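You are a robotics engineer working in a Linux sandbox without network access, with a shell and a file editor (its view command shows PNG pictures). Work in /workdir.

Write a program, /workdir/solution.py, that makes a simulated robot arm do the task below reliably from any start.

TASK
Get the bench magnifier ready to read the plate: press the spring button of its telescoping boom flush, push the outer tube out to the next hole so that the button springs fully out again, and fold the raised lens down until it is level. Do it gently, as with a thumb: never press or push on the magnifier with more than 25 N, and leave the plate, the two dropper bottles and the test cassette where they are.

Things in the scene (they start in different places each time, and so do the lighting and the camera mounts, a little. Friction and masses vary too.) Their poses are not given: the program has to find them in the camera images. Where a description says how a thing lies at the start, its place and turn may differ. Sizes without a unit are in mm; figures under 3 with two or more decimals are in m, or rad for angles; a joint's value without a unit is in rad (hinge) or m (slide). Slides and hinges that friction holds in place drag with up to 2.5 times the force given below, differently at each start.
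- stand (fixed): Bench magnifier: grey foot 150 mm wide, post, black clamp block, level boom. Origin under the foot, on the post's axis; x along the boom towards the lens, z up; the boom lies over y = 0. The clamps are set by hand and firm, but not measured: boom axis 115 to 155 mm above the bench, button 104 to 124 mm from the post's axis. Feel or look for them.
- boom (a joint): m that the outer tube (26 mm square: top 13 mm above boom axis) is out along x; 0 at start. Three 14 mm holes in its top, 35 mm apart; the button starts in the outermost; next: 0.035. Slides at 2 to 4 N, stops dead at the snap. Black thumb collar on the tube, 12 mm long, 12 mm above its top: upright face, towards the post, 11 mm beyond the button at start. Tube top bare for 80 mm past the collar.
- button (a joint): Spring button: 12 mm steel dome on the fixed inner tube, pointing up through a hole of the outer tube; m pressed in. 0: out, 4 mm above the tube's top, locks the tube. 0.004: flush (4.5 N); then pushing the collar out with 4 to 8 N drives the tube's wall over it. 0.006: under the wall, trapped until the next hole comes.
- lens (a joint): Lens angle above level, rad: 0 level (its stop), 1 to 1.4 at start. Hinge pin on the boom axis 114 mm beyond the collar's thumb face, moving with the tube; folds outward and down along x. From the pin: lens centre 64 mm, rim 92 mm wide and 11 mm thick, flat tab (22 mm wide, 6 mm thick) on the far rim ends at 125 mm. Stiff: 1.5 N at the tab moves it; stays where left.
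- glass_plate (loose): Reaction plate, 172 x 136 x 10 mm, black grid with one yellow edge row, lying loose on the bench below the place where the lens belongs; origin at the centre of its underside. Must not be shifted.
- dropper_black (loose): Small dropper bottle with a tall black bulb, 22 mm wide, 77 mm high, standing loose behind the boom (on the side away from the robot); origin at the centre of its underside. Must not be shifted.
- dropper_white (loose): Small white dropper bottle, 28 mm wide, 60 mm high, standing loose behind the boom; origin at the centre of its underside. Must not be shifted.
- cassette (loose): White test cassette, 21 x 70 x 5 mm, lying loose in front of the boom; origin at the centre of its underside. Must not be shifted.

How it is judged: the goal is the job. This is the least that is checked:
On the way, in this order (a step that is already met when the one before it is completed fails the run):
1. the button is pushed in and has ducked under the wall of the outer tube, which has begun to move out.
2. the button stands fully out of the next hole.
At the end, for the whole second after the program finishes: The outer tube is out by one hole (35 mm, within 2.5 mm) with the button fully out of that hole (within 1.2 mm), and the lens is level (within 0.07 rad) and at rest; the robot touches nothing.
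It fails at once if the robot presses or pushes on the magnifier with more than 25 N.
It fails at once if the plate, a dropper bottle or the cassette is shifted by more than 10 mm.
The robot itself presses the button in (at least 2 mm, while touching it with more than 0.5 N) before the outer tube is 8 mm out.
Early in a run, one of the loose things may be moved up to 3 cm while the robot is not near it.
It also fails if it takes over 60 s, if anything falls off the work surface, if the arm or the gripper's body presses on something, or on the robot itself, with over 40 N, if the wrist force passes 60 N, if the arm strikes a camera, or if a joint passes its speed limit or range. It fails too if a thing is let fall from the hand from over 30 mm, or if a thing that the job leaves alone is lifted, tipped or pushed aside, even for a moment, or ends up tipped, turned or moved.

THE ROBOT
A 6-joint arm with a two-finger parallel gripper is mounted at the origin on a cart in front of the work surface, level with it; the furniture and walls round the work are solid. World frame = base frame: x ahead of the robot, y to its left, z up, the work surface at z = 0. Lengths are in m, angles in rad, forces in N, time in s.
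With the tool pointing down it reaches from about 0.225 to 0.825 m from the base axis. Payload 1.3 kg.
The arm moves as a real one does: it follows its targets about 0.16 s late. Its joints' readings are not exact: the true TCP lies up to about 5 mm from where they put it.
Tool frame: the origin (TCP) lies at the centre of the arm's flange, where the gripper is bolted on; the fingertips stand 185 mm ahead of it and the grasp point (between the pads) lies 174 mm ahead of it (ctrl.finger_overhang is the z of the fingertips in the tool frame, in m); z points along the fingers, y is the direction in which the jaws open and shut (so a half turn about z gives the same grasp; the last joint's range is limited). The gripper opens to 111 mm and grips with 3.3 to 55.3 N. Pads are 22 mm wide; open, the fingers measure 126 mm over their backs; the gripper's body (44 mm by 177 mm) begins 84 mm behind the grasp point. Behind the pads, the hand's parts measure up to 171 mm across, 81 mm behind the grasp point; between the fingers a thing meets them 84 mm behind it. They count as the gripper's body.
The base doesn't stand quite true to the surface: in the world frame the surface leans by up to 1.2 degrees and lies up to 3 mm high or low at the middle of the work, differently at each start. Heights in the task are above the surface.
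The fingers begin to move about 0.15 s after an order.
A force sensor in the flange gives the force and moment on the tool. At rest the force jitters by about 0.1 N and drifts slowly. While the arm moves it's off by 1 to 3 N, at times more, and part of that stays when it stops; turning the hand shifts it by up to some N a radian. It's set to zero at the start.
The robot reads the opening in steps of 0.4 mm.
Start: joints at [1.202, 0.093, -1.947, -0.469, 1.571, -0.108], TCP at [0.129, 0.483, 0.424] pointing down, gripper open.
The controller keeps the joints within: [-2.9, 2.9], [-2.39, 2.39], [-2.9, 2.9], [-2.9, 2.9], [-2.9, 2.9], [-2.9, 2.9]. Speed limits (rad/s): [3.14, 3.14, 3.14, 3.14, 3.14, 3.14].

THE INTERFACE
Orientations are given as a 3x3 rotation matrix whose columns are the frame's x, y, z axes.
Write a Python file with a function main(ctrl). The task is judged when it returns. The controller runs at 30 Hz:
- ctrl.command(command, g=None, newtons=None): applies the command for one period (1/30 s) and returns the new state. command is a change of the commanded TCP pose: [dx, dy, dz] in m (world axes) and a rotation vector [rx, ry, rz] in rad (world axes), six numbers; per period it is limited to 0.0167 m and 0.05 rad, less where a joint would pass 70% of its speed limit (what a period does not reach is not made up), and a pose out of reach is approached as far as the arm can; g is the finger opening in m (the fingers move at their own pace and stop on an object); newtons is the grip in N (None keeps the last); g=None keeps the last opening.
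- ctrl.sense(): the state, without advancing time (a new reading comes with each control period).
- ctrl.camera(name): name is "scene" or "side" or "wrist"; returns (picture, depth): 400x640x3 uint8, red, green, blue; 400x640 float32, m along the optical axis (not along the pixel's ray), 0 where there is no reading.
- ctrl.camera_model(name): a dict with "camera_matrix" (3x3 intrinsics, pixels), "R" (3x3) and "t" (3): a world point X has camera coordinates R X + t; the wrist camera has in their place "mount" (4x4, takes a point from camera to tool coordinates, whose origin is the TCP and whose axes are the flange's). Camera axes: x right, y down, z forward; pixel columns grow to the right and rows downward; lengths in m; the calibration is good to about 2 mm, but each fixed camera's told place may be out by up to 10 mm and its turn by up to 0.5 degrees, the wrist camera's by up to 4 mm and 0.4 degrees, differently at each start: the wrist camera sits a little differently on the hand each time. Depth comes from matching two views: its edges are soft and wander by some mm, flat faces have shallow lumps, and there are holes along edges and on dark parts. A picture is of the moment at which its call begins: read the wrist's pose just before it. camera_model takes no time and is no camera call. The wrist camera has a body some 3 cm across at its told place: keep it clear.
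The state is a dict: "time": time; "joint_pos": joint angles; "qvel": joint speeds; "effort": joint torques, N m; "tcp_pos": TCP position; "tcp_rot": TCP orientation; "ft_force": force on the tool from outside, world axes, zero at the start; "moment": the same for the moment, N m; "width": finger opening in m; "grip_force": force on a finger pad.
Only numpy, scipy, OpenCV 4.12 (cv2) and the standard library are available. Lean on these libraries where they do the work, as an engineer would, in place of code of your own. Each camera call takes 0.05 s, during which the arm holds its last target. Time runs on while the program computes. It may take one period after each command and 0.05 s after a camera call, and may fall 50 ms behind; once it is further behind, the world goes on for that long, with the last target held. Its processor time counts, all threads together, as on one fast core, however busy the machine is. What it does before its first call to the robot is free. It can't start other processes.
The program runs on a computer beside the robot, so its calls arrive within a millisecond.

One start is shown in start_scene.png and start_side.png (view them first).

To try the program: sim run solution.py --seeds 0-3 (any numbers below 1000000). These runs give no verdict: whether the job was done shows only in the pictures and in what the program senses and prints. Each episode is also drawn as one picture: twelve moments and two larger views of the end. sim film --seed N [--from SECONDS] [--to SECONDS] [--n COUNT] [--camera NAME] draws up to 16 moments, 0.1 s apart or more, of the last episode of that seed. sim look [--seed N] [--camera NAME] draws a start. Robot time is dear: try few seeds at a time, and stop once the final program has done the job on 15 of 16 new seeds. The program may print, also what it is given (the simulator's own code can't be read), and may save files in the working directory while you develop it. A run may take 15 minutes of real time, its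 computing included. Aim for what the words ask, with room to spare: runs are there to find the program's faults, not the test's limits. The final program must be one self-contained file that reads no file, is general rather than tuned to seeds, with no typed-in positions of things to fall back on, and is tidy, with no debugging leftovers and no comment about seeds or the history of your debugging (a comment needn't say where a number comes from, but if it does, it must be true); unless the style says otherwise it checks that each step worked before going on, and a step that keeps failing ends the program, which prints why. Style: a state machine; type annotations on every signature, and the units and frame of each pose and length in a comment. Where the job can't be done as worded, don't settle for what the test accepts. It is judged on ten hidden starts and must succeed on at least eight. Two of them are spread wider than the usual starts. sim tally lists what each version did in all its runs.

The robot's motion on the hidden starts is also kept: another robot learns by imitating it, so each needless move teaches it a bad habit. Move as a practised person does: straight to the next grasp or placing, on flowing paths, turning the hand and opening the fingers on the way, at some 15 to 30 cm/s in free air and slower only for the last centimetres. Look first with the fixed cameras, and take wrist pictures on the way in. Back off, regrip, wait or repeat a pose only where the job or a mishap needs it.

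View /workdir/start_scene.png

View /workdir/start_side.png

```bash
cd /workdir; ls -la; sim --help; sim run --help; sim look --help; sim film --help; nproc; python3 -V
```

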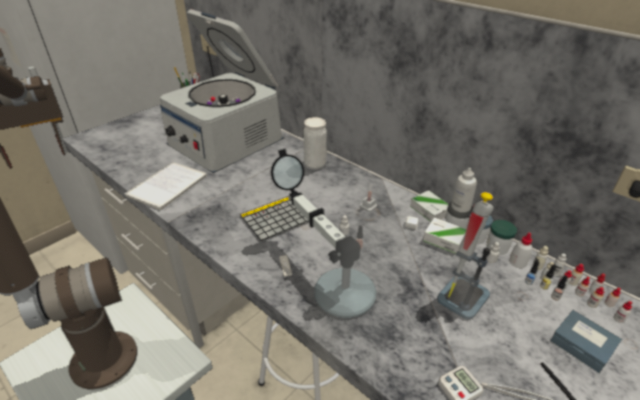

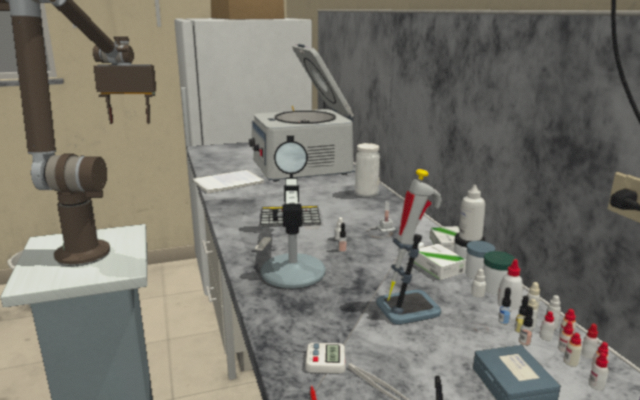

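```text
total 648
drwxr-xr-x  3 agent agent   4096 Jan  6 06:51 .
drwxr-xr-x 23 root  root    4096 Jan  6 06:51 ..
drwxr-xr-x  2 agent agent   4096 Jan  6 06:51 pics
-rw-r--r--  1 agent agent 305986 Jan  1  1970 start_scene.png
-rw-r--r--  1 agent agent 341627 Jan  1  1970 start_side.png
usage: sim [-h] {run,look,film,tally} ...

positional arguments:
  {run,look,film,tally}

options:
  -h, --help            show this help message and exit
usage: sim run [-h] [--seeds SEEDS] [--film] program

positional arguments:
  program

options:
  -h, --help     show this help message and exit
  --seeds SEEDS
  --film
usage: sim look [-h] [--seed SEED] [--camera CAMERA]

options:
  -h, --help       show this help message and exit
  --seed SEED
  --camera CAMERA
usage: sim film [-h] [--seed SEED] [--from START] [--to STOP] [--n N]
                [--camera CAMERA]

options:
  -h, --help       show this help message and exit
  --seed SEED
  --from START
  --to STOP
  --n N
  --camera CAMERA
4
Python 3.13.15
```

```bash
cd /workdir; mkdir -p d; cat > cap.py <<'E'
import numpy as np, pickle, time
def main(ctrl):
    s=ctrl.sense()
    out={'s':s}
    for n in ['scene','side','wrist']:
        out[n]=(ctrl.camera(n),ctrl.camera_model(n))
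    out['scene2']=ctrl.camera('scene')
    print(s, [out[n][1] for n in ['scene','side','wrist']], ctrl.finger_overhang, dir(ctrl))
    pickle.dump(out,open('/workdir/d/cap_%d.pkl'%int(time.time()*1000),'wb'))
E
sim run cap.py --seeds 0-5; ls d pics; python3 -c "import matplotlib; print(1)"
```

```text
seed 0: ran (1.5 s)
  peaks (forces smoothed over 0.04 s; joint_speed as a share of its limit): {'wrist_N': 0.05, 'joint_speed': 0.0}
  printed:
    {'time': 0.0, 'joint_pos': array([ 1.20311438,  0.09279812, -1.94757758, -0.45955657,  1.57223006,
           -0.10769886]), 'qvel': array([-0.00049748, -0.0009241 ,  0.00099133, -0.00073864, -0.00388301,
            0.00036221]), 'effort': array([-1.24898718e-02, -1.65544897e+01,  1.19626811e+01, -1.63809518e+00,
           -2.51387537e-03,  7.12434490e-03]), 'tcp_pos': array([0.12835942, 0.48277716, 0.42189879]), 'tcp_rot': array([[ 0.25704692,  0.9663863 , -0.00494057],
           [ 0.96634913, -0.25708221, -0.00883738],
           [-0.00981046, -0.00250269, -0.99994874]]), 'ft_force': array([0., 0., 0.]), 'moment': array([-5.34848325e-05, -7.52548680e-04,  4.55224523e-04]), 'grip_force': 0.0, 'width': 0.111} [{'camera_matrix': array([[431.84196007,   0.        , 324.29426095],
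           [  0.        , 431.84196007, 200.54300005],
           [  0.        ,   0.        ,   1.        ]]), 'R': array([[ 0.6758906 , -0.73600929, -0.03823892],
           [-0.47287317, -0.39328231, -0.78849222],
           [ 0.56529891,  0.55101664, -0.61385487]]), 't': array([-0.44760709,  0.32227844,  0.92750447])}, {'camera_matrix': array([[510.25648345,   0.        , 312.94611434],
           [  0.        , 510.25648345, 196.82349484],
           [  0.        ,   0.        ,   1.        ]]), 'R': array([[ 0.95395483, -0.29853351, -0.02911905],
           [-0.12311741, -0.30118539, -0.94558419],
           [ 0.27351833,  0.90562967, -0.32407193]]), 't': array([-0.56562731,  0.15890489,  1.28293978])}, {'camera_matrix': array([[358.00179651,   0.        , 316.66154175],
           [  0.        , 358.00179651, 201.47133174],
           [  0.        ,   0.        ,   1.        ]]), 'mount': array([[-0.00143283, -0.96636765, -0.25716049,  0.07284736],
           [ 0.99999813, -0.00105072, -0.00162331, -0.0229923 ],
           [ 0.00129851, -0.25716234,  0.96636735,  0.02018311],
           [ 0.        ,  0.        ,  0.        ,  1.        ]])}] 0.1851 ['MotionError', '__class__', '__delattr__', '__dict__', '__dir__', '__doc__', '__eq__', '__format__', '__ge__', '__getattribute__', '__getstate__', '__gt__', '__hash__', '__init__', '__init_subclass__', '__le__', '__lt__', '__module__', '__ne__', '__new__', '__reduce__', '__reduce_ex__', '__repr__', '__setattr__', '__sizeof__', '__str__', '__subclasshook__', '__weakref__', 'camera', 'camera_model', 'command', 'finger_overhang', 'sense']
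seed 1: ran (1.5 s)
  peaks (forces smoothed over 0.04 s; joint_speed as a share of its limit): {'wrist_N': 1.96, 'joint_speed': 0.02}
  printed:
    {'time': 0.0, 'joint_pos': array([ 1.20227659,  0.10391898, -1.95375867, -0.45959355,  1.57640141,
           -0.10761075]), 'qvel': array([ 0.00284765, -0.0397126 ,  0.04866532, -0.06220482,  0.00738218,
            0.00151686]), 'effort': array([-1.92291417e+00, -1.05566032e+01,  8.06896708e+00, -1.82782493e+00,
            5.63938604e-03,  1.65669254e-02]), 'tcp_pos': array([0.12902312, 0.48378958, 0.41355135]), 'tcp_rot': array([[ 0.25783303,  0.96607215, -0.01505737],
           [ 0.96582533, -0.25813239, -0.02343303],
           [-0.02652479, -0.00850099, -0.99961201]]), 'ft_force': array([0., 0., 0.]), 'moment': array([0.00872247, 0.00581464, 0.00328672]), 'grip_force': 0.0, 'width': 0.111} [{'camera_matrix': array([[431.84196007,   0.        , 324.29426095],
           [  0.        , 431.84196007, 200.54300005],
           [  0.        ,   0.        ,   1.        ]]), 'R': array([[ 0.68407479, -0.72926159, -0.01480569],
           [-0.46284452, -0.41829854, -0.78153777],
           [ 0.56375228,  0.54148302, -0.62368222]]), 't': array([-0.46071684,  0.33690724,  0.90354393])}, {'camera_matrix': array([[510.25648345,   0.        , 312.94611434],
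           [  0.        , 510.25648345, 196.82349484],
           [  0.        ,   0.        ,   1.        ]]), 'R': array([[ 0.9574193 , -0.28740571, -0.0273173 ],
           [-0.13149598, -0.34988699, -0.92751706],
           [ 0.25701574,  0.89161486, -0.37278125]]), 't': array([-0.57473987,  0.13387169,  1.29328609])}, {'camera_matrix': array([[358.00179651,   0.        , 316.66154175],
           [  0.        , 358.00179651, 201.47133174],
           [  0.        ,   0.        ,   1.        ]]), 'mount': array([[-0.00143283, -0.96636765, -0.25716049,  0.07284746],
           [ 0.99999813, -0.00105072, -0.00162331, -0.02299306],
           [ 0.00129851, -0.25716234,  0.96636735,  0.02018054],
           [ 0.        ,  0.        ,  0.        ,  1.        ]])}] 0.1851 ['MotionError', '__class__', '__delattr__', '__dict__', '__dir__', '__doc__', '__eq__', '__format__', '__ge__', '__getattribute__', '__getstate__', '__gt__', '__hash__', '__init__', '__init_subclass__', '__le__', '__lt__', '__module__', '__ne__', '__new__', '__reduce__', '__reduce_ex__', '__repr__', '__setattr__', '__sizeof__', '__str__', '__subclasshook__', '__weakref__', 'camera', 'camera_model', 'command', 'finger_overhang', 'sense']
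seed 2: ran (1.5 s)
  peaks (forces smoothed over 0.04 s; joint_speed as a share of its limit): {'wrist_N': 0.04, 'joint_speed': 0.0}
  printed:
    {'time': 0.0, 'joint_pos': array([ 1.20135092,  0.09284376, -1.95403054, -0.45968668,  1.56906625,
           -0.10758104]), 'qvel': array([-0.00135269, -0.00111902,  0.00094041,  0.00128226, -0.00035644,
           -0.00106632]), 'effort': array([ 2.37163291e-02, -1.66340099e+01,  7.90790469e+00, -1.58785355e+00,
           -1.31767466e-03, -1.28168890e-02]), 'tcp_pos': array([0.12887725, 0.48134973, 0.41894139]), 'tcp_rot': array([[ 2.58832625e-01,  9.65912593e-01, -4.30524566e-03],
           [ 9.65781565e-01, -2.58868425e-01, -1.59093546e-02],
           [-1.64815381e-02, -4.00668770e-05, -9.99864169e-01]]), 'ft_force': array([0., 0., 0.]), 'moment': array([-0.0001339 ,  0.00126718,  0.00095558]), 'grip_force': 0.0, 'width': 0.111} [{'camera_matrix': array([[431.84196007,   0.        , 324.29426095],
           [  0.        , 431.84196007, 200.54300005],
           [  0.        ,   0.        ,   1.        ]]), 'R': array([[ 0.68762847, -0.72602158, -0.00772912],
           [-0.44821819, -0.41609294, -0.79118084],
           [ 0.57119833,  0.5475028 , -0.61153344]]), 't': array([-0.45753004,  0.30384355,  0.92658738])}, {'camera_matrix': array([[510.25648345,   0.        , 312.94611434],
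           [  0.        , 510.25648345, 196.82349484],
           [  0.        ,   0.        ,   1.        ]]), 'R': array([[ 0.95790971, -0.28661329, -0.01618029],
           [-0.10546007, -0.29892308, -0.94843195],
           [ 0.26699655,  0.91021855, -0.31656758]]), 't': array([-0.57877584,  0.17305462,  1.28369753])}, {'camera_matrix': array([[358.00179651,   0.        , 316.66154175],
           [  0.        , 358.00179651, 201.47133174],
           [  0.        ,   0.        ,   1.        ]]), 'mount': array([[-0.00143283, -0.96636765, -0.25716049,  0.07284409],
           [ 0.99999813, -0.00105072, -0.00162331, -0.02299469],
           [ 0.00129851, -0.25716234,  0.96636735,  0.02017792],
           [ 0.        ,  0.        ,  0.        ,  1.        ]])}] 0.1851 ['MotionError', '__class__', '__delattr__', '__dict__', '__dir__', '__doc__', '__eq__', '__format__', '__ge__', '__getattribute__', '__getstate__', '__gt__', '__hash__', '__init__', '__init_subclass__', '__le__', '__lt__', '__module__', '__ne__', '__new__', '__reduce__', '__reduce_ex__', '__repr__', '__setattr__', '__sizeof__', '__str__', '__subclasshook__', '__weakref__', 'camera', 'camera_model', 'command', 'finger_overhang', 'sense']
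seed 3: ran (1.5 s)
  peaks (forces smoothed over 0.04 s; joint_speed as a share of its limit): {'wrist_N': 1.93, 'joint_speed': 0.02}
  printed:
    {'time': 0.0, 'joint_pos': array([ 1.19810397,  0.1038809 , -1.95401593, -0.45963747,  1.5644959 ,
           -0.10772605]), 'qvel': array([ 0.00295902, -0.03726273,  0.05157282, -0.06306211,  0.02973141,
           -0.00044826]), 'effort': array([ 1.97299071e-01, -1.07580566e+01,  8.11583676e+00, -1.82538679e+00,
            8.54914749e-02, -2.52349871e-03]), 'tcp_pos': array([0.13144932, 0.48302529, 0.41346027]), 'tcp_rot': array([[ 0.26173545,  0.96513081, -0.00413064],
           [ 0.96473406, -0.26174713, -0.02786811],
           [-0.02797755,  0.00330911, -0.99960307]]), 'ft_force': array([0., 0., 0.]), 'moment': array([-0.00686671,  0.00107552,  0.00523467]), 'grip_force': 0.0, 'width': 0.111} [{'camera_matrix': array([[431.84196007,   0.        , 324.29426095],
           [  0.        , 431.84196007, 200.54300005],
           [  0.        ,   0.        ,   1.        ]]), 'R': array([[ 0.71165266, -0.70175497,  0.03302211],
           [-0.40443648, -0.44766877, -0.79751101],
           [ 0.57444028,  0.55419548, -0.60239998]]), 't': array([-0.45587608,  0.29535357,  0.9134356 ])}, {'camera_matrix': array([[510.25648345,   0.        , 312.94611434],
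           [  0.        , 510.25648345, 196.82349484],
           [  0.        ,   0.        ,   1.        ]]), 'R': array([[ 0.95643997, -0.2881359 ,  0.04690722],
           [-0.0565643 , -0.34054736, -0.93852436],
           [ 0.28639669,  0.89498894, -0.34201131]]), 't': array([-0.58245021,  0.10151171,  1.27976403])}, {'camera_matrix': array([[358.00179651,   0.        , 316.66154175],
           [  0.        , 358.00179651, 201.47133174],
           [  0.        ,   0.        ,   1.        ]]), 'mount': array([[-0.00143283, -0.96636765, -0.25716049,  0.07284641],
           [ 0.99999813, -0.00105072, -0.00162331, -0.02299304],
           [ 0.00129851, -0.25716234,  0.96636735,  0.02018148],
           [ 0.        ,  0.        ,  0.        ,  1.        ]])}] 0.1851 ['MotionError', '__class__', '__delattr__', '__dict__', '__dir__', '__doc__', '__eq__', '__format__', '__ge__', '__getattribute__', '__getstate__', '__gt__', '__hash__', '__init__', '__init_subclass__', '__le__', '__lt__', '__module__', '__ne__', '__new__', '__reduce__', '__reduce_ex__', '__repr__', '__setattr__', '__sizeof__', '__str__', '__subclasshook__', '__weakref__', 'camera', 'camera_model', 'command', 'finger_overhang', 'sense']
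seed 4: ran (1.5 s)
  peaks (forces smoothed over 0.04 s; joint_speed as a share of its limit): {'wrist_N': 1.94, 'joint_speed': 0.02}
  printed:
    {'time': 0.0, 'joint_pos': array([ 1.20669171,  0.10392247, -1.95374714, -0.45967359,  1.57428798,
           -0.10761012]), 'qvel': array([ 0.00449324, -0.03677421,  0.05095778, -0.06384525, -0.00337657,
           -0.0006242 ]), 'effort': array([-1.12479186e-01, -1.05828715e+01,  8.06399490e+00, -1.83364652e+00,
           -1.93161897e-02, -9.72639689e-03]), 'tcp_pos': array([0.12696471, 0.4843314 , 0.41356707]), 'tcp_rot': array([[ 0.25356458,  0.9672318 , -0.01294765],
           [ 0.96695089, -0.25381449, -0.02416985],
           [-0.02666415, -0.00639113, -0.99962402]]), 'ft_force': array([0., 0., 0.]), 'moment': array([ 0.0012181 , -0.00227825,  0.01066112]), 'grip_force': 0.0, 'width': 0.111} [{'camera_matrix': array([[431.84196007,   0.        , 324.29426095],
           [  0.        , 431.84196007, 200.54300005],
           [  0.        ,   0.        ,   1.        ]]), 'R': array([[ 0.68292877, -0.73047681, -0.00345303],
           [-0.47522439, -0.44069129, -0.76154643],
           [ 0.55477029,  0.52172293, -0.64810116]]), 't': array([-0.45804897,  0.32355507,  0.92899781])}, {'camera_matrix': array([[510.25648345,   0.        , 312.94611434],
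           [  0.        , 510.25648345, 196.82349484],
           [  0.        ,   0.        ,   1.        ]]), 'R': array([[ 0.95636729, -0.29206566,  0.00769712],
           [-0.09562763, -0.3378086 , -0.93634433],
           [ 0.27607418,  0.89475304, -0.35099865]]), 't': array([-0.58740687,  0.14994526,  1.2843917 ])}, {'camera_matrix': array([[358.00179651,   0.        , 316.66154175],
           [  0.        , 358.00179651, 201.47133174],
           [  0.        ,   0.        ,   1.        ]]), 'mount': array([[-0.00143283, -0.96636765, -0.25716049,  0.07284862],
           [ 0.99999813, -0.00105072, -0.00162331, -0.02299283],
           [ 0.00129851, -0.25716234,  0.96636735,  0.02018037],
           [ 0.        ,  0.        ,  0.        ,  1.        ]])}] 0.1851 ['MotionError', '__class__', '__delattr__', '__dict__', '__dir__', '__doc__', '__eq__', '__format__', '__ge__', '__getattribute__', '__getstate__', '__gt__', '__hash__', '__init__', '__init_subclass__', '__le__', '__lt__', '__module__', '__ne__', '__new__', '__reduce__', '__reduce_ex__', '__repr__', '__setattr__', '__sizeof__', '__str__', '__subclasshook__', '__weakref__', 'camera', 'camera_model', 'command', 'finger_overhang', 'sense']
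seed 5: ran (1.5 s)
  peaks (forces smoothed over 0.04 s; joint_speed as a share of its limit): {'wrist_N': 1.95, 'joint_speed': 0.02}
  printed:
    {'time': 0.0, 'joint_pos': array([ 1.2038607 ,  0.10390716, -1.95374199, -0.45978166,  1.57260902,
           -0.10767105]), 'qvel': array([ 0.00559083, -0.03654739,  0.04959081, -0.06271611, -0.01278673,
           -0.00081526]), 'effort': array([-2.51211715e-02, -1.08202007e+01,  7.97055043e+00, -1.81667942e+00,
           -2.28921092e-02,  8.29459893e-03]), 'tcp_pos': array([0.12839698, 0.48394901, 0.41359383]), 'tcp_rot': array([[ 0.25624114,  0.96654563, -0.01140279],
           [ 0.96624361, -0.25645148, -0.02461562],
           [-0.02671638, -0.00471034, -0.99963196]]), 'ft_force': array([0., 0., 0.]), 'moment': array([-0.01026016, -0.00360861, -0.00087533]), 'grip_force': 0.0, 'width': 0.111} [{'camera_matrix': array([[431.84196007,   0.        , 324.29426095],
           [  0.        , 431.84196007, 200.54300005],
           [  0.        ,   0.        ,   1.        ]]), 'R': array([[ 0.67109247, -0.74099196, -0.02378661],
           [-0.45326184, -0.38469237, -0.80409296],
           [ 0.58667589,  0.55040229, -0.59402753]]), 't': array([-0.45043956,  0.35029214,  0.88911612])}, {'camera_matrix': array([[510.25648345,   0.        , 312.94611434],
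           [  0.        , 510.25648345, 196.82349484],
           [  0.        ,   0.        ,   1.        ]]), 'R': array([[ 0.9634883 , -0.26661692, -0.02461137],
           [-0.10776513, -0.30200118, -0.9471969 ],
           [ 0.24510606,  0.91526537, -0.31970661]]), 't': array([-0.55714394,  0.1563541 ,  1.30126203])}, {'camera_matrix': array([[358.00179651,   0.        , 316.66154175],
           [  0.        , 358.00179651, 201.47133174],
           [  0.        ,   0.        ,   1.        ]]), 'mount': array([[-0.00143283, -0.96636765, -0.25716049,  0.07284393],
           [ 0.99999813, -0.00105072, -0.00162331, -0.02299423],
           [ 0.00129851, -0.25716234,  0.96636735,  0.02017956],
           [ 0.        ,  0.        ,  0.        ,  1.        ]])}] 0.1851 ['MotionError', '__class__', '__delattr__', '__dict__', '__dir__', '__doc__', '__eq__', '__format__', '__ge__', '__getattribute__', '__getstate__', '__gt__', '__hash__', '__init__', '__init_subclass__', '__le__', '__lt__', '__module__', '__ne__', '__new__', '__reduce__', '__reduce_ex__', '__repr__', '__setattr__', '__sizeof__', '__str__', '__subclasshook__', '__weakref__', 'camera', 'camera_model', 'command', 'finger_overhang', 'sense']
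6 run
d:
cap_1799218288145.pkl
cap_1799218288192.pkl
cap_1799218288238.pkl
cap_1799218288289.pkl
cap_1799218292816.pkl
cap_1799218292961.pkl

pics:
Traceback (most recent call last):
  File "<string>", line 1, in <module>
    import matplotlib; print(1)
    ^^^^^^^^^^^^^^^^^
ModuleNotFoundError: No module named 'matplotlib'
```

```bash
cd /workdir; cat > u.py <<'E'
import numpy as np, cv2, pickle, glob
def cloud(depth,K,R,t):
    v,u=np.mgrid[:400,:640]
    P=np.stack([(u-K[0,2])/K[0,0]*depth,(v-K[1,2])/K[1,1]*depth,depth],-1)
    return (P-t)@R
def top(P,img,ok,x0,x1,y0,y1,s,zmax=.3):
    H=int((x1-x0)*s);W=int((y1-y0)*s)
    a=np.zeros((H,W,3),np.uint8);b=a.copy()
    p=P[ok];c=img[ok][:,::-1];o=np.argsort(p[:,2]);p=p[o];c=c[o]
    r=((x1-p[:,0])*s).astype(int);q=((y1-p[:,1])*s).astype(int)
    m=(r>=0)&(r<H-1)&(q>=0)&(q<W-1)&(p[:,2]<zmax)
    cm=cv2.applyColorMap(np.clip(p[:,2]/zmax*255,0,255).astype(np.uint8)[:,None],cv2.COLORMAP_TURBO)[:,0]
    for dr in (0,1):
      for dq in (0,1):
        a[r[m]+dr,q[m]+dq]=c[m];b[r[m]+dr,q[m]+dq]=cm[m]
    return a,b
E
cat > v.py <<'E'
from u import *
rows=[];rows2=[]
for f in sorted(glob.glob('d/cap*')):
    o=pickle.load(open(f,'rb'));r=[]
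    for n in ['scene','side']:
        (im,d),m=o[n]
        P=cloud(d,m['camera_matrix'],m['R'],m['t'])
        r.append(top(P,im,d>0,.25,.8,-.4,.4,700)[1])
    rows.append(np.hstack(r))
    (im,d),m=o['scene']
    dd=cv2.applyColorMap(np.clip((d-.7)/.9*255,0,255).astype(np.uint8),cv2.COLORMAP_TURBO);dd[d==0]=0
    rows2.append(cv2.resize(np.hstack([im[120:340,200:440,::-1],dd[120:340,200:440]]),None,fx=2,fy=2))
cv2.imwrite('a.png',np.vstack(rows[:4]))
cv2.imwrite('b.png',np.vstack([np.hstack(rows2[i:i+2]) for i in (0,2,4)]))
cv2.imwrite('c.png',o['wrist'][0][0][...,::-1])
E
python3 v.py
```

View /workdir/a.png

View /workdir/b.png

View /workdir/c.png

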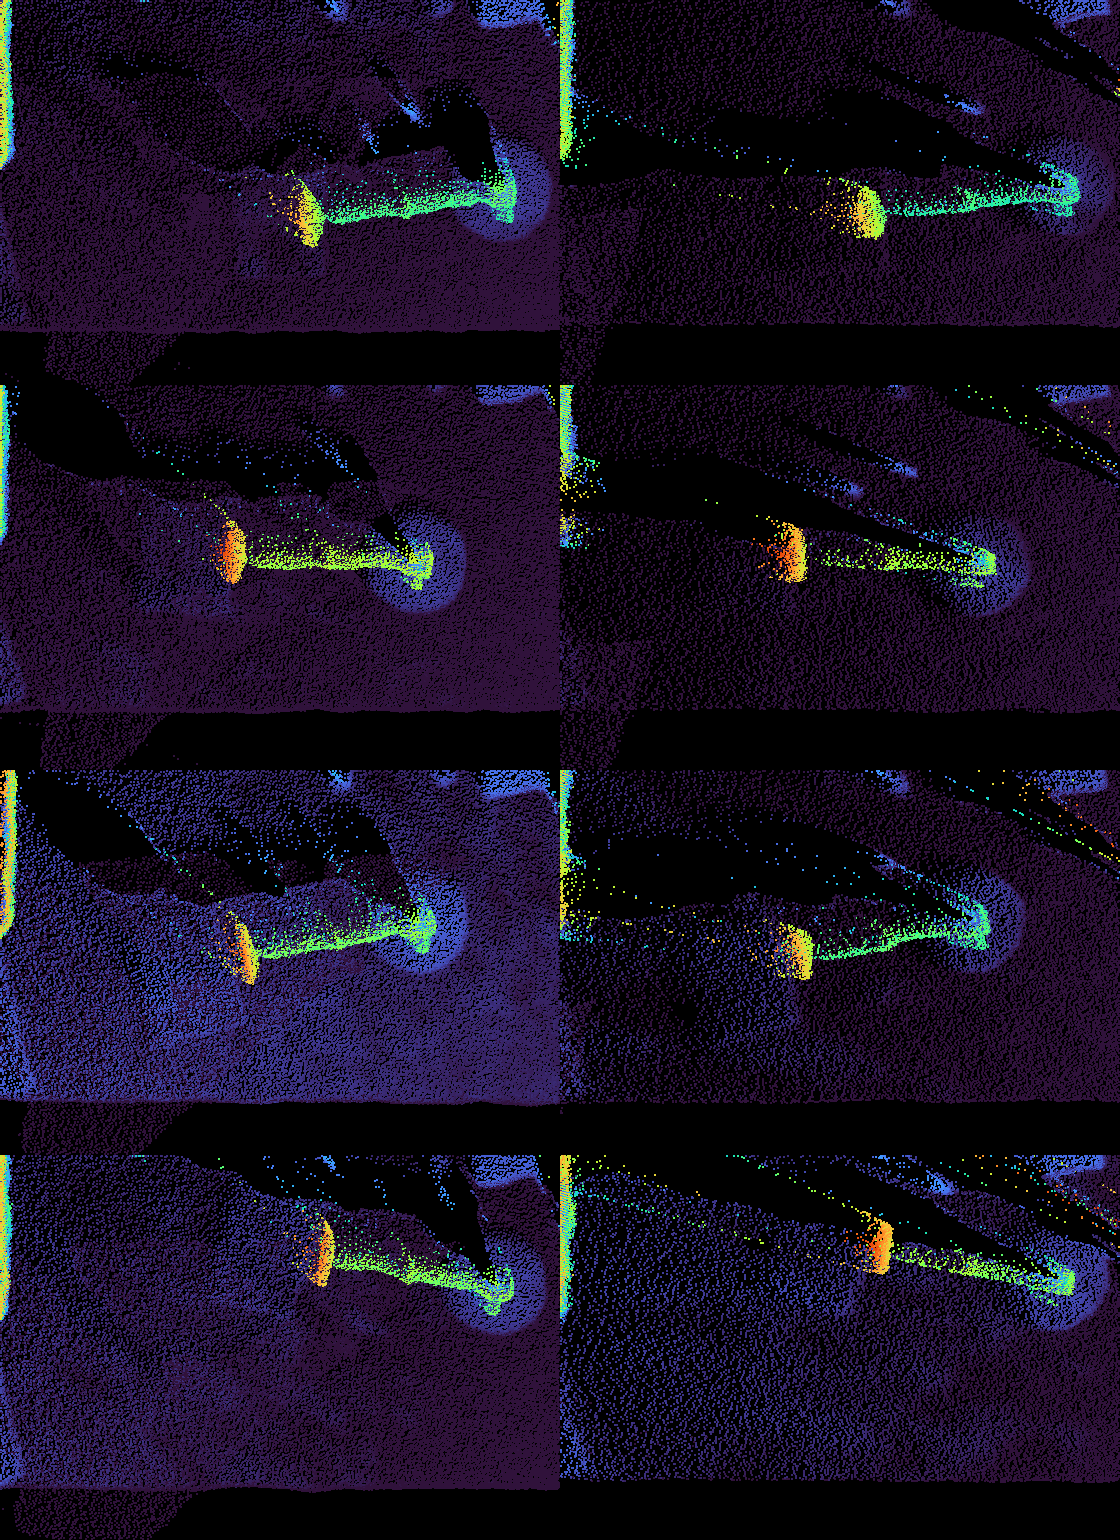

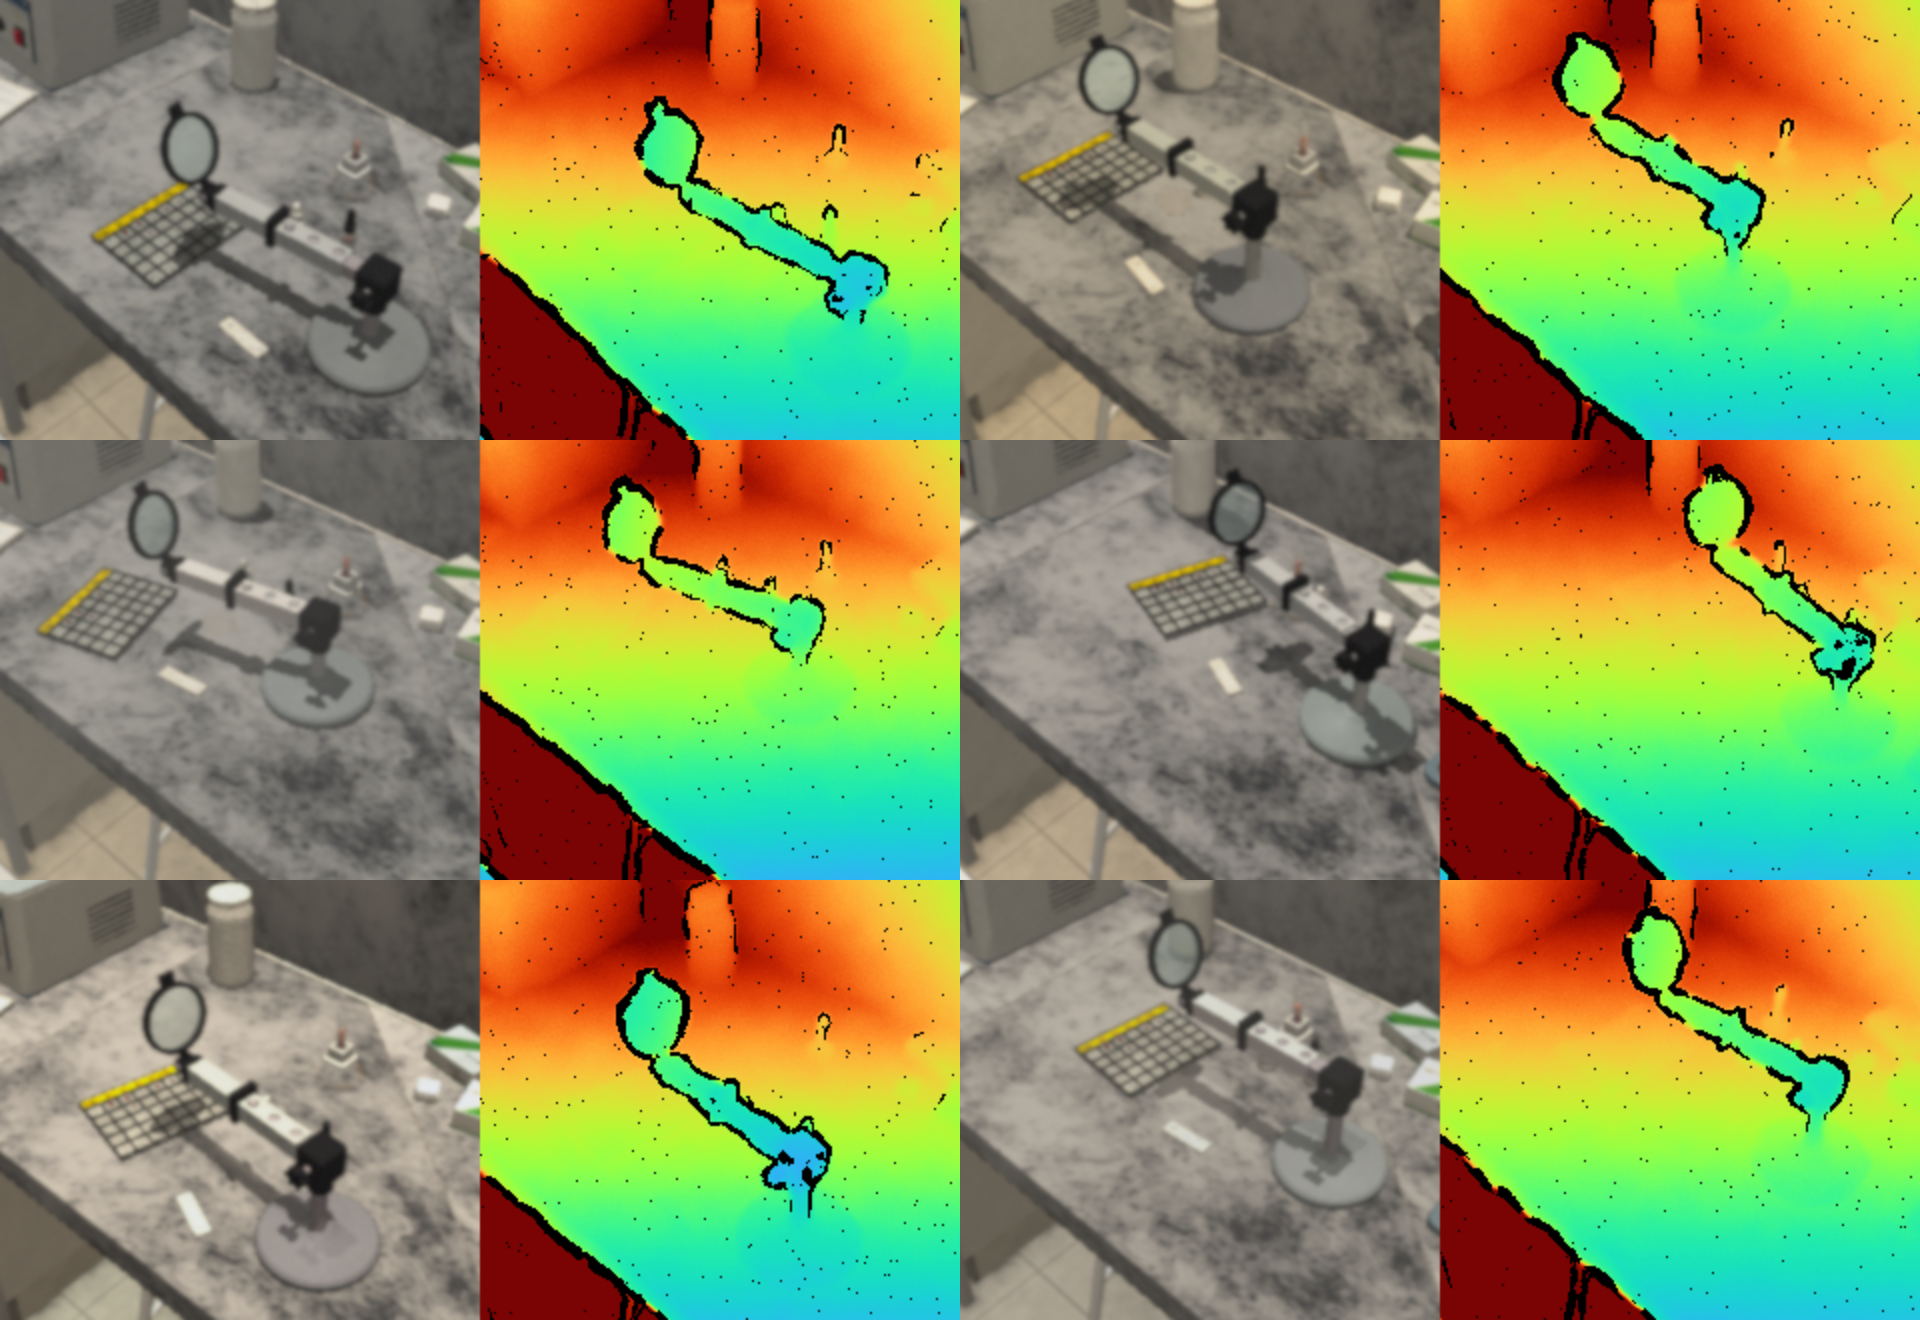

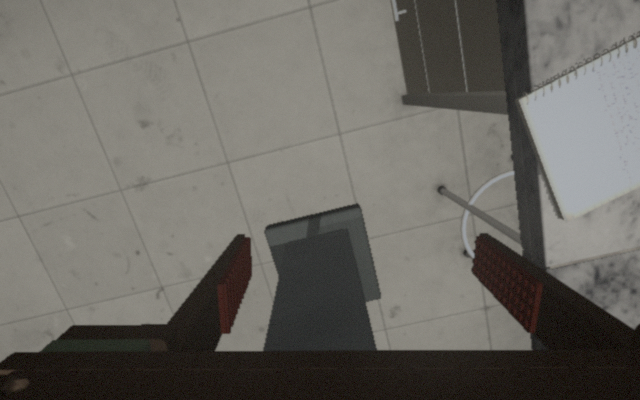

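```bash
cd /workdir; cat > co.py <<'E'
import numpy as np, cv2
from scipy import ndimage
def cloud(depth,K,R,t,step=1):
    v,u=np.mgrid[:400:step,:640:step]; d=depth[::step,::step]
    ok=d>0
    P=np.stack([(u[ok]-K[0,2])/K[0,0]*d[ok],(v[ok]-K[1,2])/K[1,1]*d[ok],d[ok]],-1)
    return (P-t)@R
def bench(P):
    r=np.hypot(P[:,0],P[:,1])
    Q=P[(r>.3)&(r<.825)&(P[:,0]>.25)&(abs(P[:,2])<.04)][::7]
    A=np.c_[Q[:,:2],np.ones(len(Q))];c=np.array([0,0,np.median(Q[:,2])])
    for tol in (.02,.01,.006,.004):
        m=abs(A@c-Q[:,2])<tol;c=np.linalg.lstsq(A[m],Q[m,2],rcond=None)[0]
    return c
def coarse(P):
    c=bench(P);h=P[:,2]-P[:,:2]@c[:2]-c[2]
    m=(h>.095)&(h<.30)&(np.hypot(P[:,0],P[:,1])<.9)&(P[:,0]>.2)
    Q=P[m];h=h[m]
    ij=((Q[:,:2]-Q[:,:2].min(0))/.01).astype(int)
    G=np.zeros(ij.max(0)+1,int);np.add.at(G,tuple(ij.T),1)
    L,n=ndimage.label(ndimage.binary_dilation(G>=4),np.ones((3,3)));l=L[tuple(ij.T)]
    for k in range(1,n+1):
        q=Q[l==k];hh=h[l==k]
        if len(q)<200:continue
        low=q[hh<.175,:2]
        if len(low)<100:continue
        vx,vy,x0,y0=cv2.fitLine(low.astype(np.float32),cv2.DIST_HUBER,.01,.01,.01).ravel()
        s=(q[:,:2]-[x0,y0])@[vx,vy];t=(q[:,:2]-[x0,y0])@[-vy,vx]
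        print('  ',len(q),np.round([x0,y0,np.arctan2(vy,vx)],3),np.percentile(s,[1,99]).round(3),np.percentile(t,[10,90]).round(3),np.percentile(hh,[50,99]).round(3))
    return c
if __name__=='__main__':
    import glob,pickle
    for f in sorted(glob.glob('d/cap*')):
        o=pickle.load(open(f,'rb'))
        for n in ['scene','side']:
            (im,d),m=o[n]
            print(n,coarse(cloud(d,m['camera_matrix'],m['R'],m['t'])))
E
python3 co.py
```

```text
   2214 [ 0.503 -0.194 -1.458] [-0.175  0.143] [-0.017  0.023] [0.127 0.209]
   4032 [ 0.658  0.414 -0.414] [-0.184  0.143] [-0.042  0.121] [0.163 0.202]
   1072 [ 0.643 -0.458 -1.385] [-0.028  0.03 ] [-0.005  0.03 ] [0.196 0.284]
   529 [ 0.823  0.18  -0.858] [-0.037  0.033] [-0.01   0.029] [0.136 0.163]
scene [ 0.0228072   0.00233597 -0.01532435]
   1742 [ 0.506 -0.176 -1.475] [-0.164  0.164] [-0.019  0.023] [0.132 0.212]
   2350 [ 0.687  0.397 -0.084] [-0.149  0.119] [-0.009  0.094] [0.149 0.195]
   1381 [ 0.648 -0.462 -1.552] [-0.055  0.03 ] [-0.004  0.033] [0.199 0.272]
   413 [ 0.838  0.169 -0.522] [-0.034  0.027] [-0.009  0.022] [0.129 0.164]
side [ 0.02235288 -0.00050583 -0.02099546]
   2082 [ 0.544 -0.107  1.518] [-0.109  0.192] [-0.024  0.016] [0.159 0.246]
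   3900 [ 0.647  0.436 -0.618] [-0.178  0.144] [-0.053  0.088] [0.164 0.201]
   1080 [ 0.66  -0.46  -1.438] [-0.031  0.029] [-0.005  0.028] [0.199 0.285]
   516 [ 0.84   0.184 -0.777] [-0.037  0.035] [-0.011  0.027] [0.137 0.163]
scene [-0.0137933   0.00456625  0.00429989]
   637 [ 0.544 -0.185 -1.566] [-0.129  0.036] [-0.012  0.015] [0.152 0.169]
   776 [0.553 0.033 1.373] [-0.048  0.067] [-0.027  0.028] [0.204 0.253]
   613 [ 0.572  0.487 -1.526] [-0.147  0.106] [-0.008  0.021] [0.158 0.199]
   1336 [ 0.656 -0.465 -1.474] [-0.043  0.026] [-0.004  0.039] [0.203 0.279]
   1004 [0.751 0.395 0.031] [-0.096  0.055] [-0.006  0.01 ] [0.157 0.198]
   434 [ 0.848  0.172 -0.421] [-0.032  0.029] [-0.009  0.015] [0.131 0.163]
side [-0.01355829 -0.00207601  0.00087192]
   1855 [ 0.553 -0.077 -1.428] [-0.147  0.145] [-0.02   0.023] [0.129 0.216]
   4035 [ 0.644  0.419 -0.589] [-0.182  0.155] [-0.052  0.092] [0.163 0.199]
   1120 [ 0.642 -0.468 -1.468] [-0.031  0.029] [-0.004  0.031] [0.196 0.282]
   509 [ 0.828  0.17  -1.084] [-0.046  0.028] [-0.01   0.031] [0.139 0.164]
scene [-0.00441756  0.01901918  0.01498099]
   1505 [ 0.557 -0.09  -1.41 ] [-0.177  0.123] [-0.018  0.025] [0.133 0.218]
   2037 [ 0.696  0.404 -0.131] [-0.168  0.111] [-0.014  0.066] [0.156 0.198]
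   1308 [ 0.647 -0.456 -1.554] [-0.051  0.032] [-0.004  0.035] [0.2   0.266]
   419 [ 0.835  0.175 -0.181] [-0.028  0.038] [-0.011  0.02 ] [0.127 0.157]
side [-0.00571906  0.01487886  0.00371219]
   3952 [ 0.645  0.424 -0.498] [-0.18   0.151] [-0.046  0.104] [0.164 0.2  ]
   1925 [ 0.626 -0.203  1.364] [-0.128  0.16 ] [-0.023  0.022] [0.142 0.227]
   1058 [ 0.639 -0.453 -1.291] [-0.027  0.031] [-0.004  0.033] [0.193 0.283]
   513 [ 0.823  0.182 -0.666] [-0.032  0.038] [-0.009  0.029] [0.137 0.164]
scene [0.00668019 0.02116899 0.00082161]
   2462 [ 0.68   0.399 -0.097] [-0.141  0.123] [-0.008  0.08 ] [0.149 0.197]
   1604 [ 0.632 -0.231  1.398] [-0.102  0.201] [-0.025  0.016] [0.15  0.235]
   1397 [ 0.654 -0.46  -1.533] [-0.049  0.028] [-0.004  0.035] [0.2   0.279]
   385 [ 0.84   0.173 -0.199] [-0.034  0.034] [-0.008  0.017] [0.13  0.158]
side [0.01149436 0.02148767 0.00213367]
   2302 [ 0.489 -0.178  1.457] [-0.118  0.168] [-0.023  0.019] [0.152 0.241]
   4087 [ 0.637  0.43  -0.606] [-0.177  0.158] [-0.052  0.089] [0.166 0.202]
   1223 [ 0.651 -0.463 -1.331] [-0.029  0.029] [-0.005  0.03 ] [0.194 0.284]
   536 [ 0.828  0.18  -0.983] [-0.046  0.033] [-0.012  0.033] [0.135 0.165]
scene [-0.00069375  0.01450092 -0.00030678]
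   1559 [ 0.483 -0.218  1.471] [-0.081  0.229] [-0.023  0.021] [0.168 0.249]
   2111 [ 0.708  0.399 -0.141] [-0.192  0.097] [-0.015  0.074] [0.158 0.204]
   1435 [ 0.645 -0.463  1.568] [-0.03   0.055] [-0.033  0.004] [0.202 0.278]
   444 [ 0.835  0.172 -0.396] [-0.033  0.03 ] [-0.009  0.017] [0.132 0.166]
side [0.00352335 0.02043131 0.00580043]
   4107 [ 0.633  0.437 -0.608] [-0.179  0.155] [-0.051  0.093] [0.164 0.201]
   2045 [ 0.591 -0.187  1.567] [-0.112  0.196] [-0.025  0.016] [0.156 0.243]
   1047 [ 0.647 -0.459 -1.327] [-0.029  0.028] [-0.005  0.035] [0.195 0.283]
   511 [ 0.829  0.183 -0.512] [-0.029  0.041] [-0.01   0.028] [0.139 0.167]
scene [-0.01528092 -0.00401513  0.01159052]
   2014 [ 0.653  0.402 -0.092] [-0.124  0.149] [-0.012  0.089] [0.158 0.202]
   1725 [ 0.592 -0.223 -1.567] [-0.24   0.083] [-0.015  0.029] [0.16  0.247]
   1314 [ 0.65  -0.464 -1.521] [-0.041  0.027] [-0.004  0.037] [0.204 0.275]
   428 [ 0.829  0.176 -0.307] [-0.025  0.042] [-0.01  0.02] [0.127 0.163]
side [-0.01082621  0.00168366  0.00790309]
```

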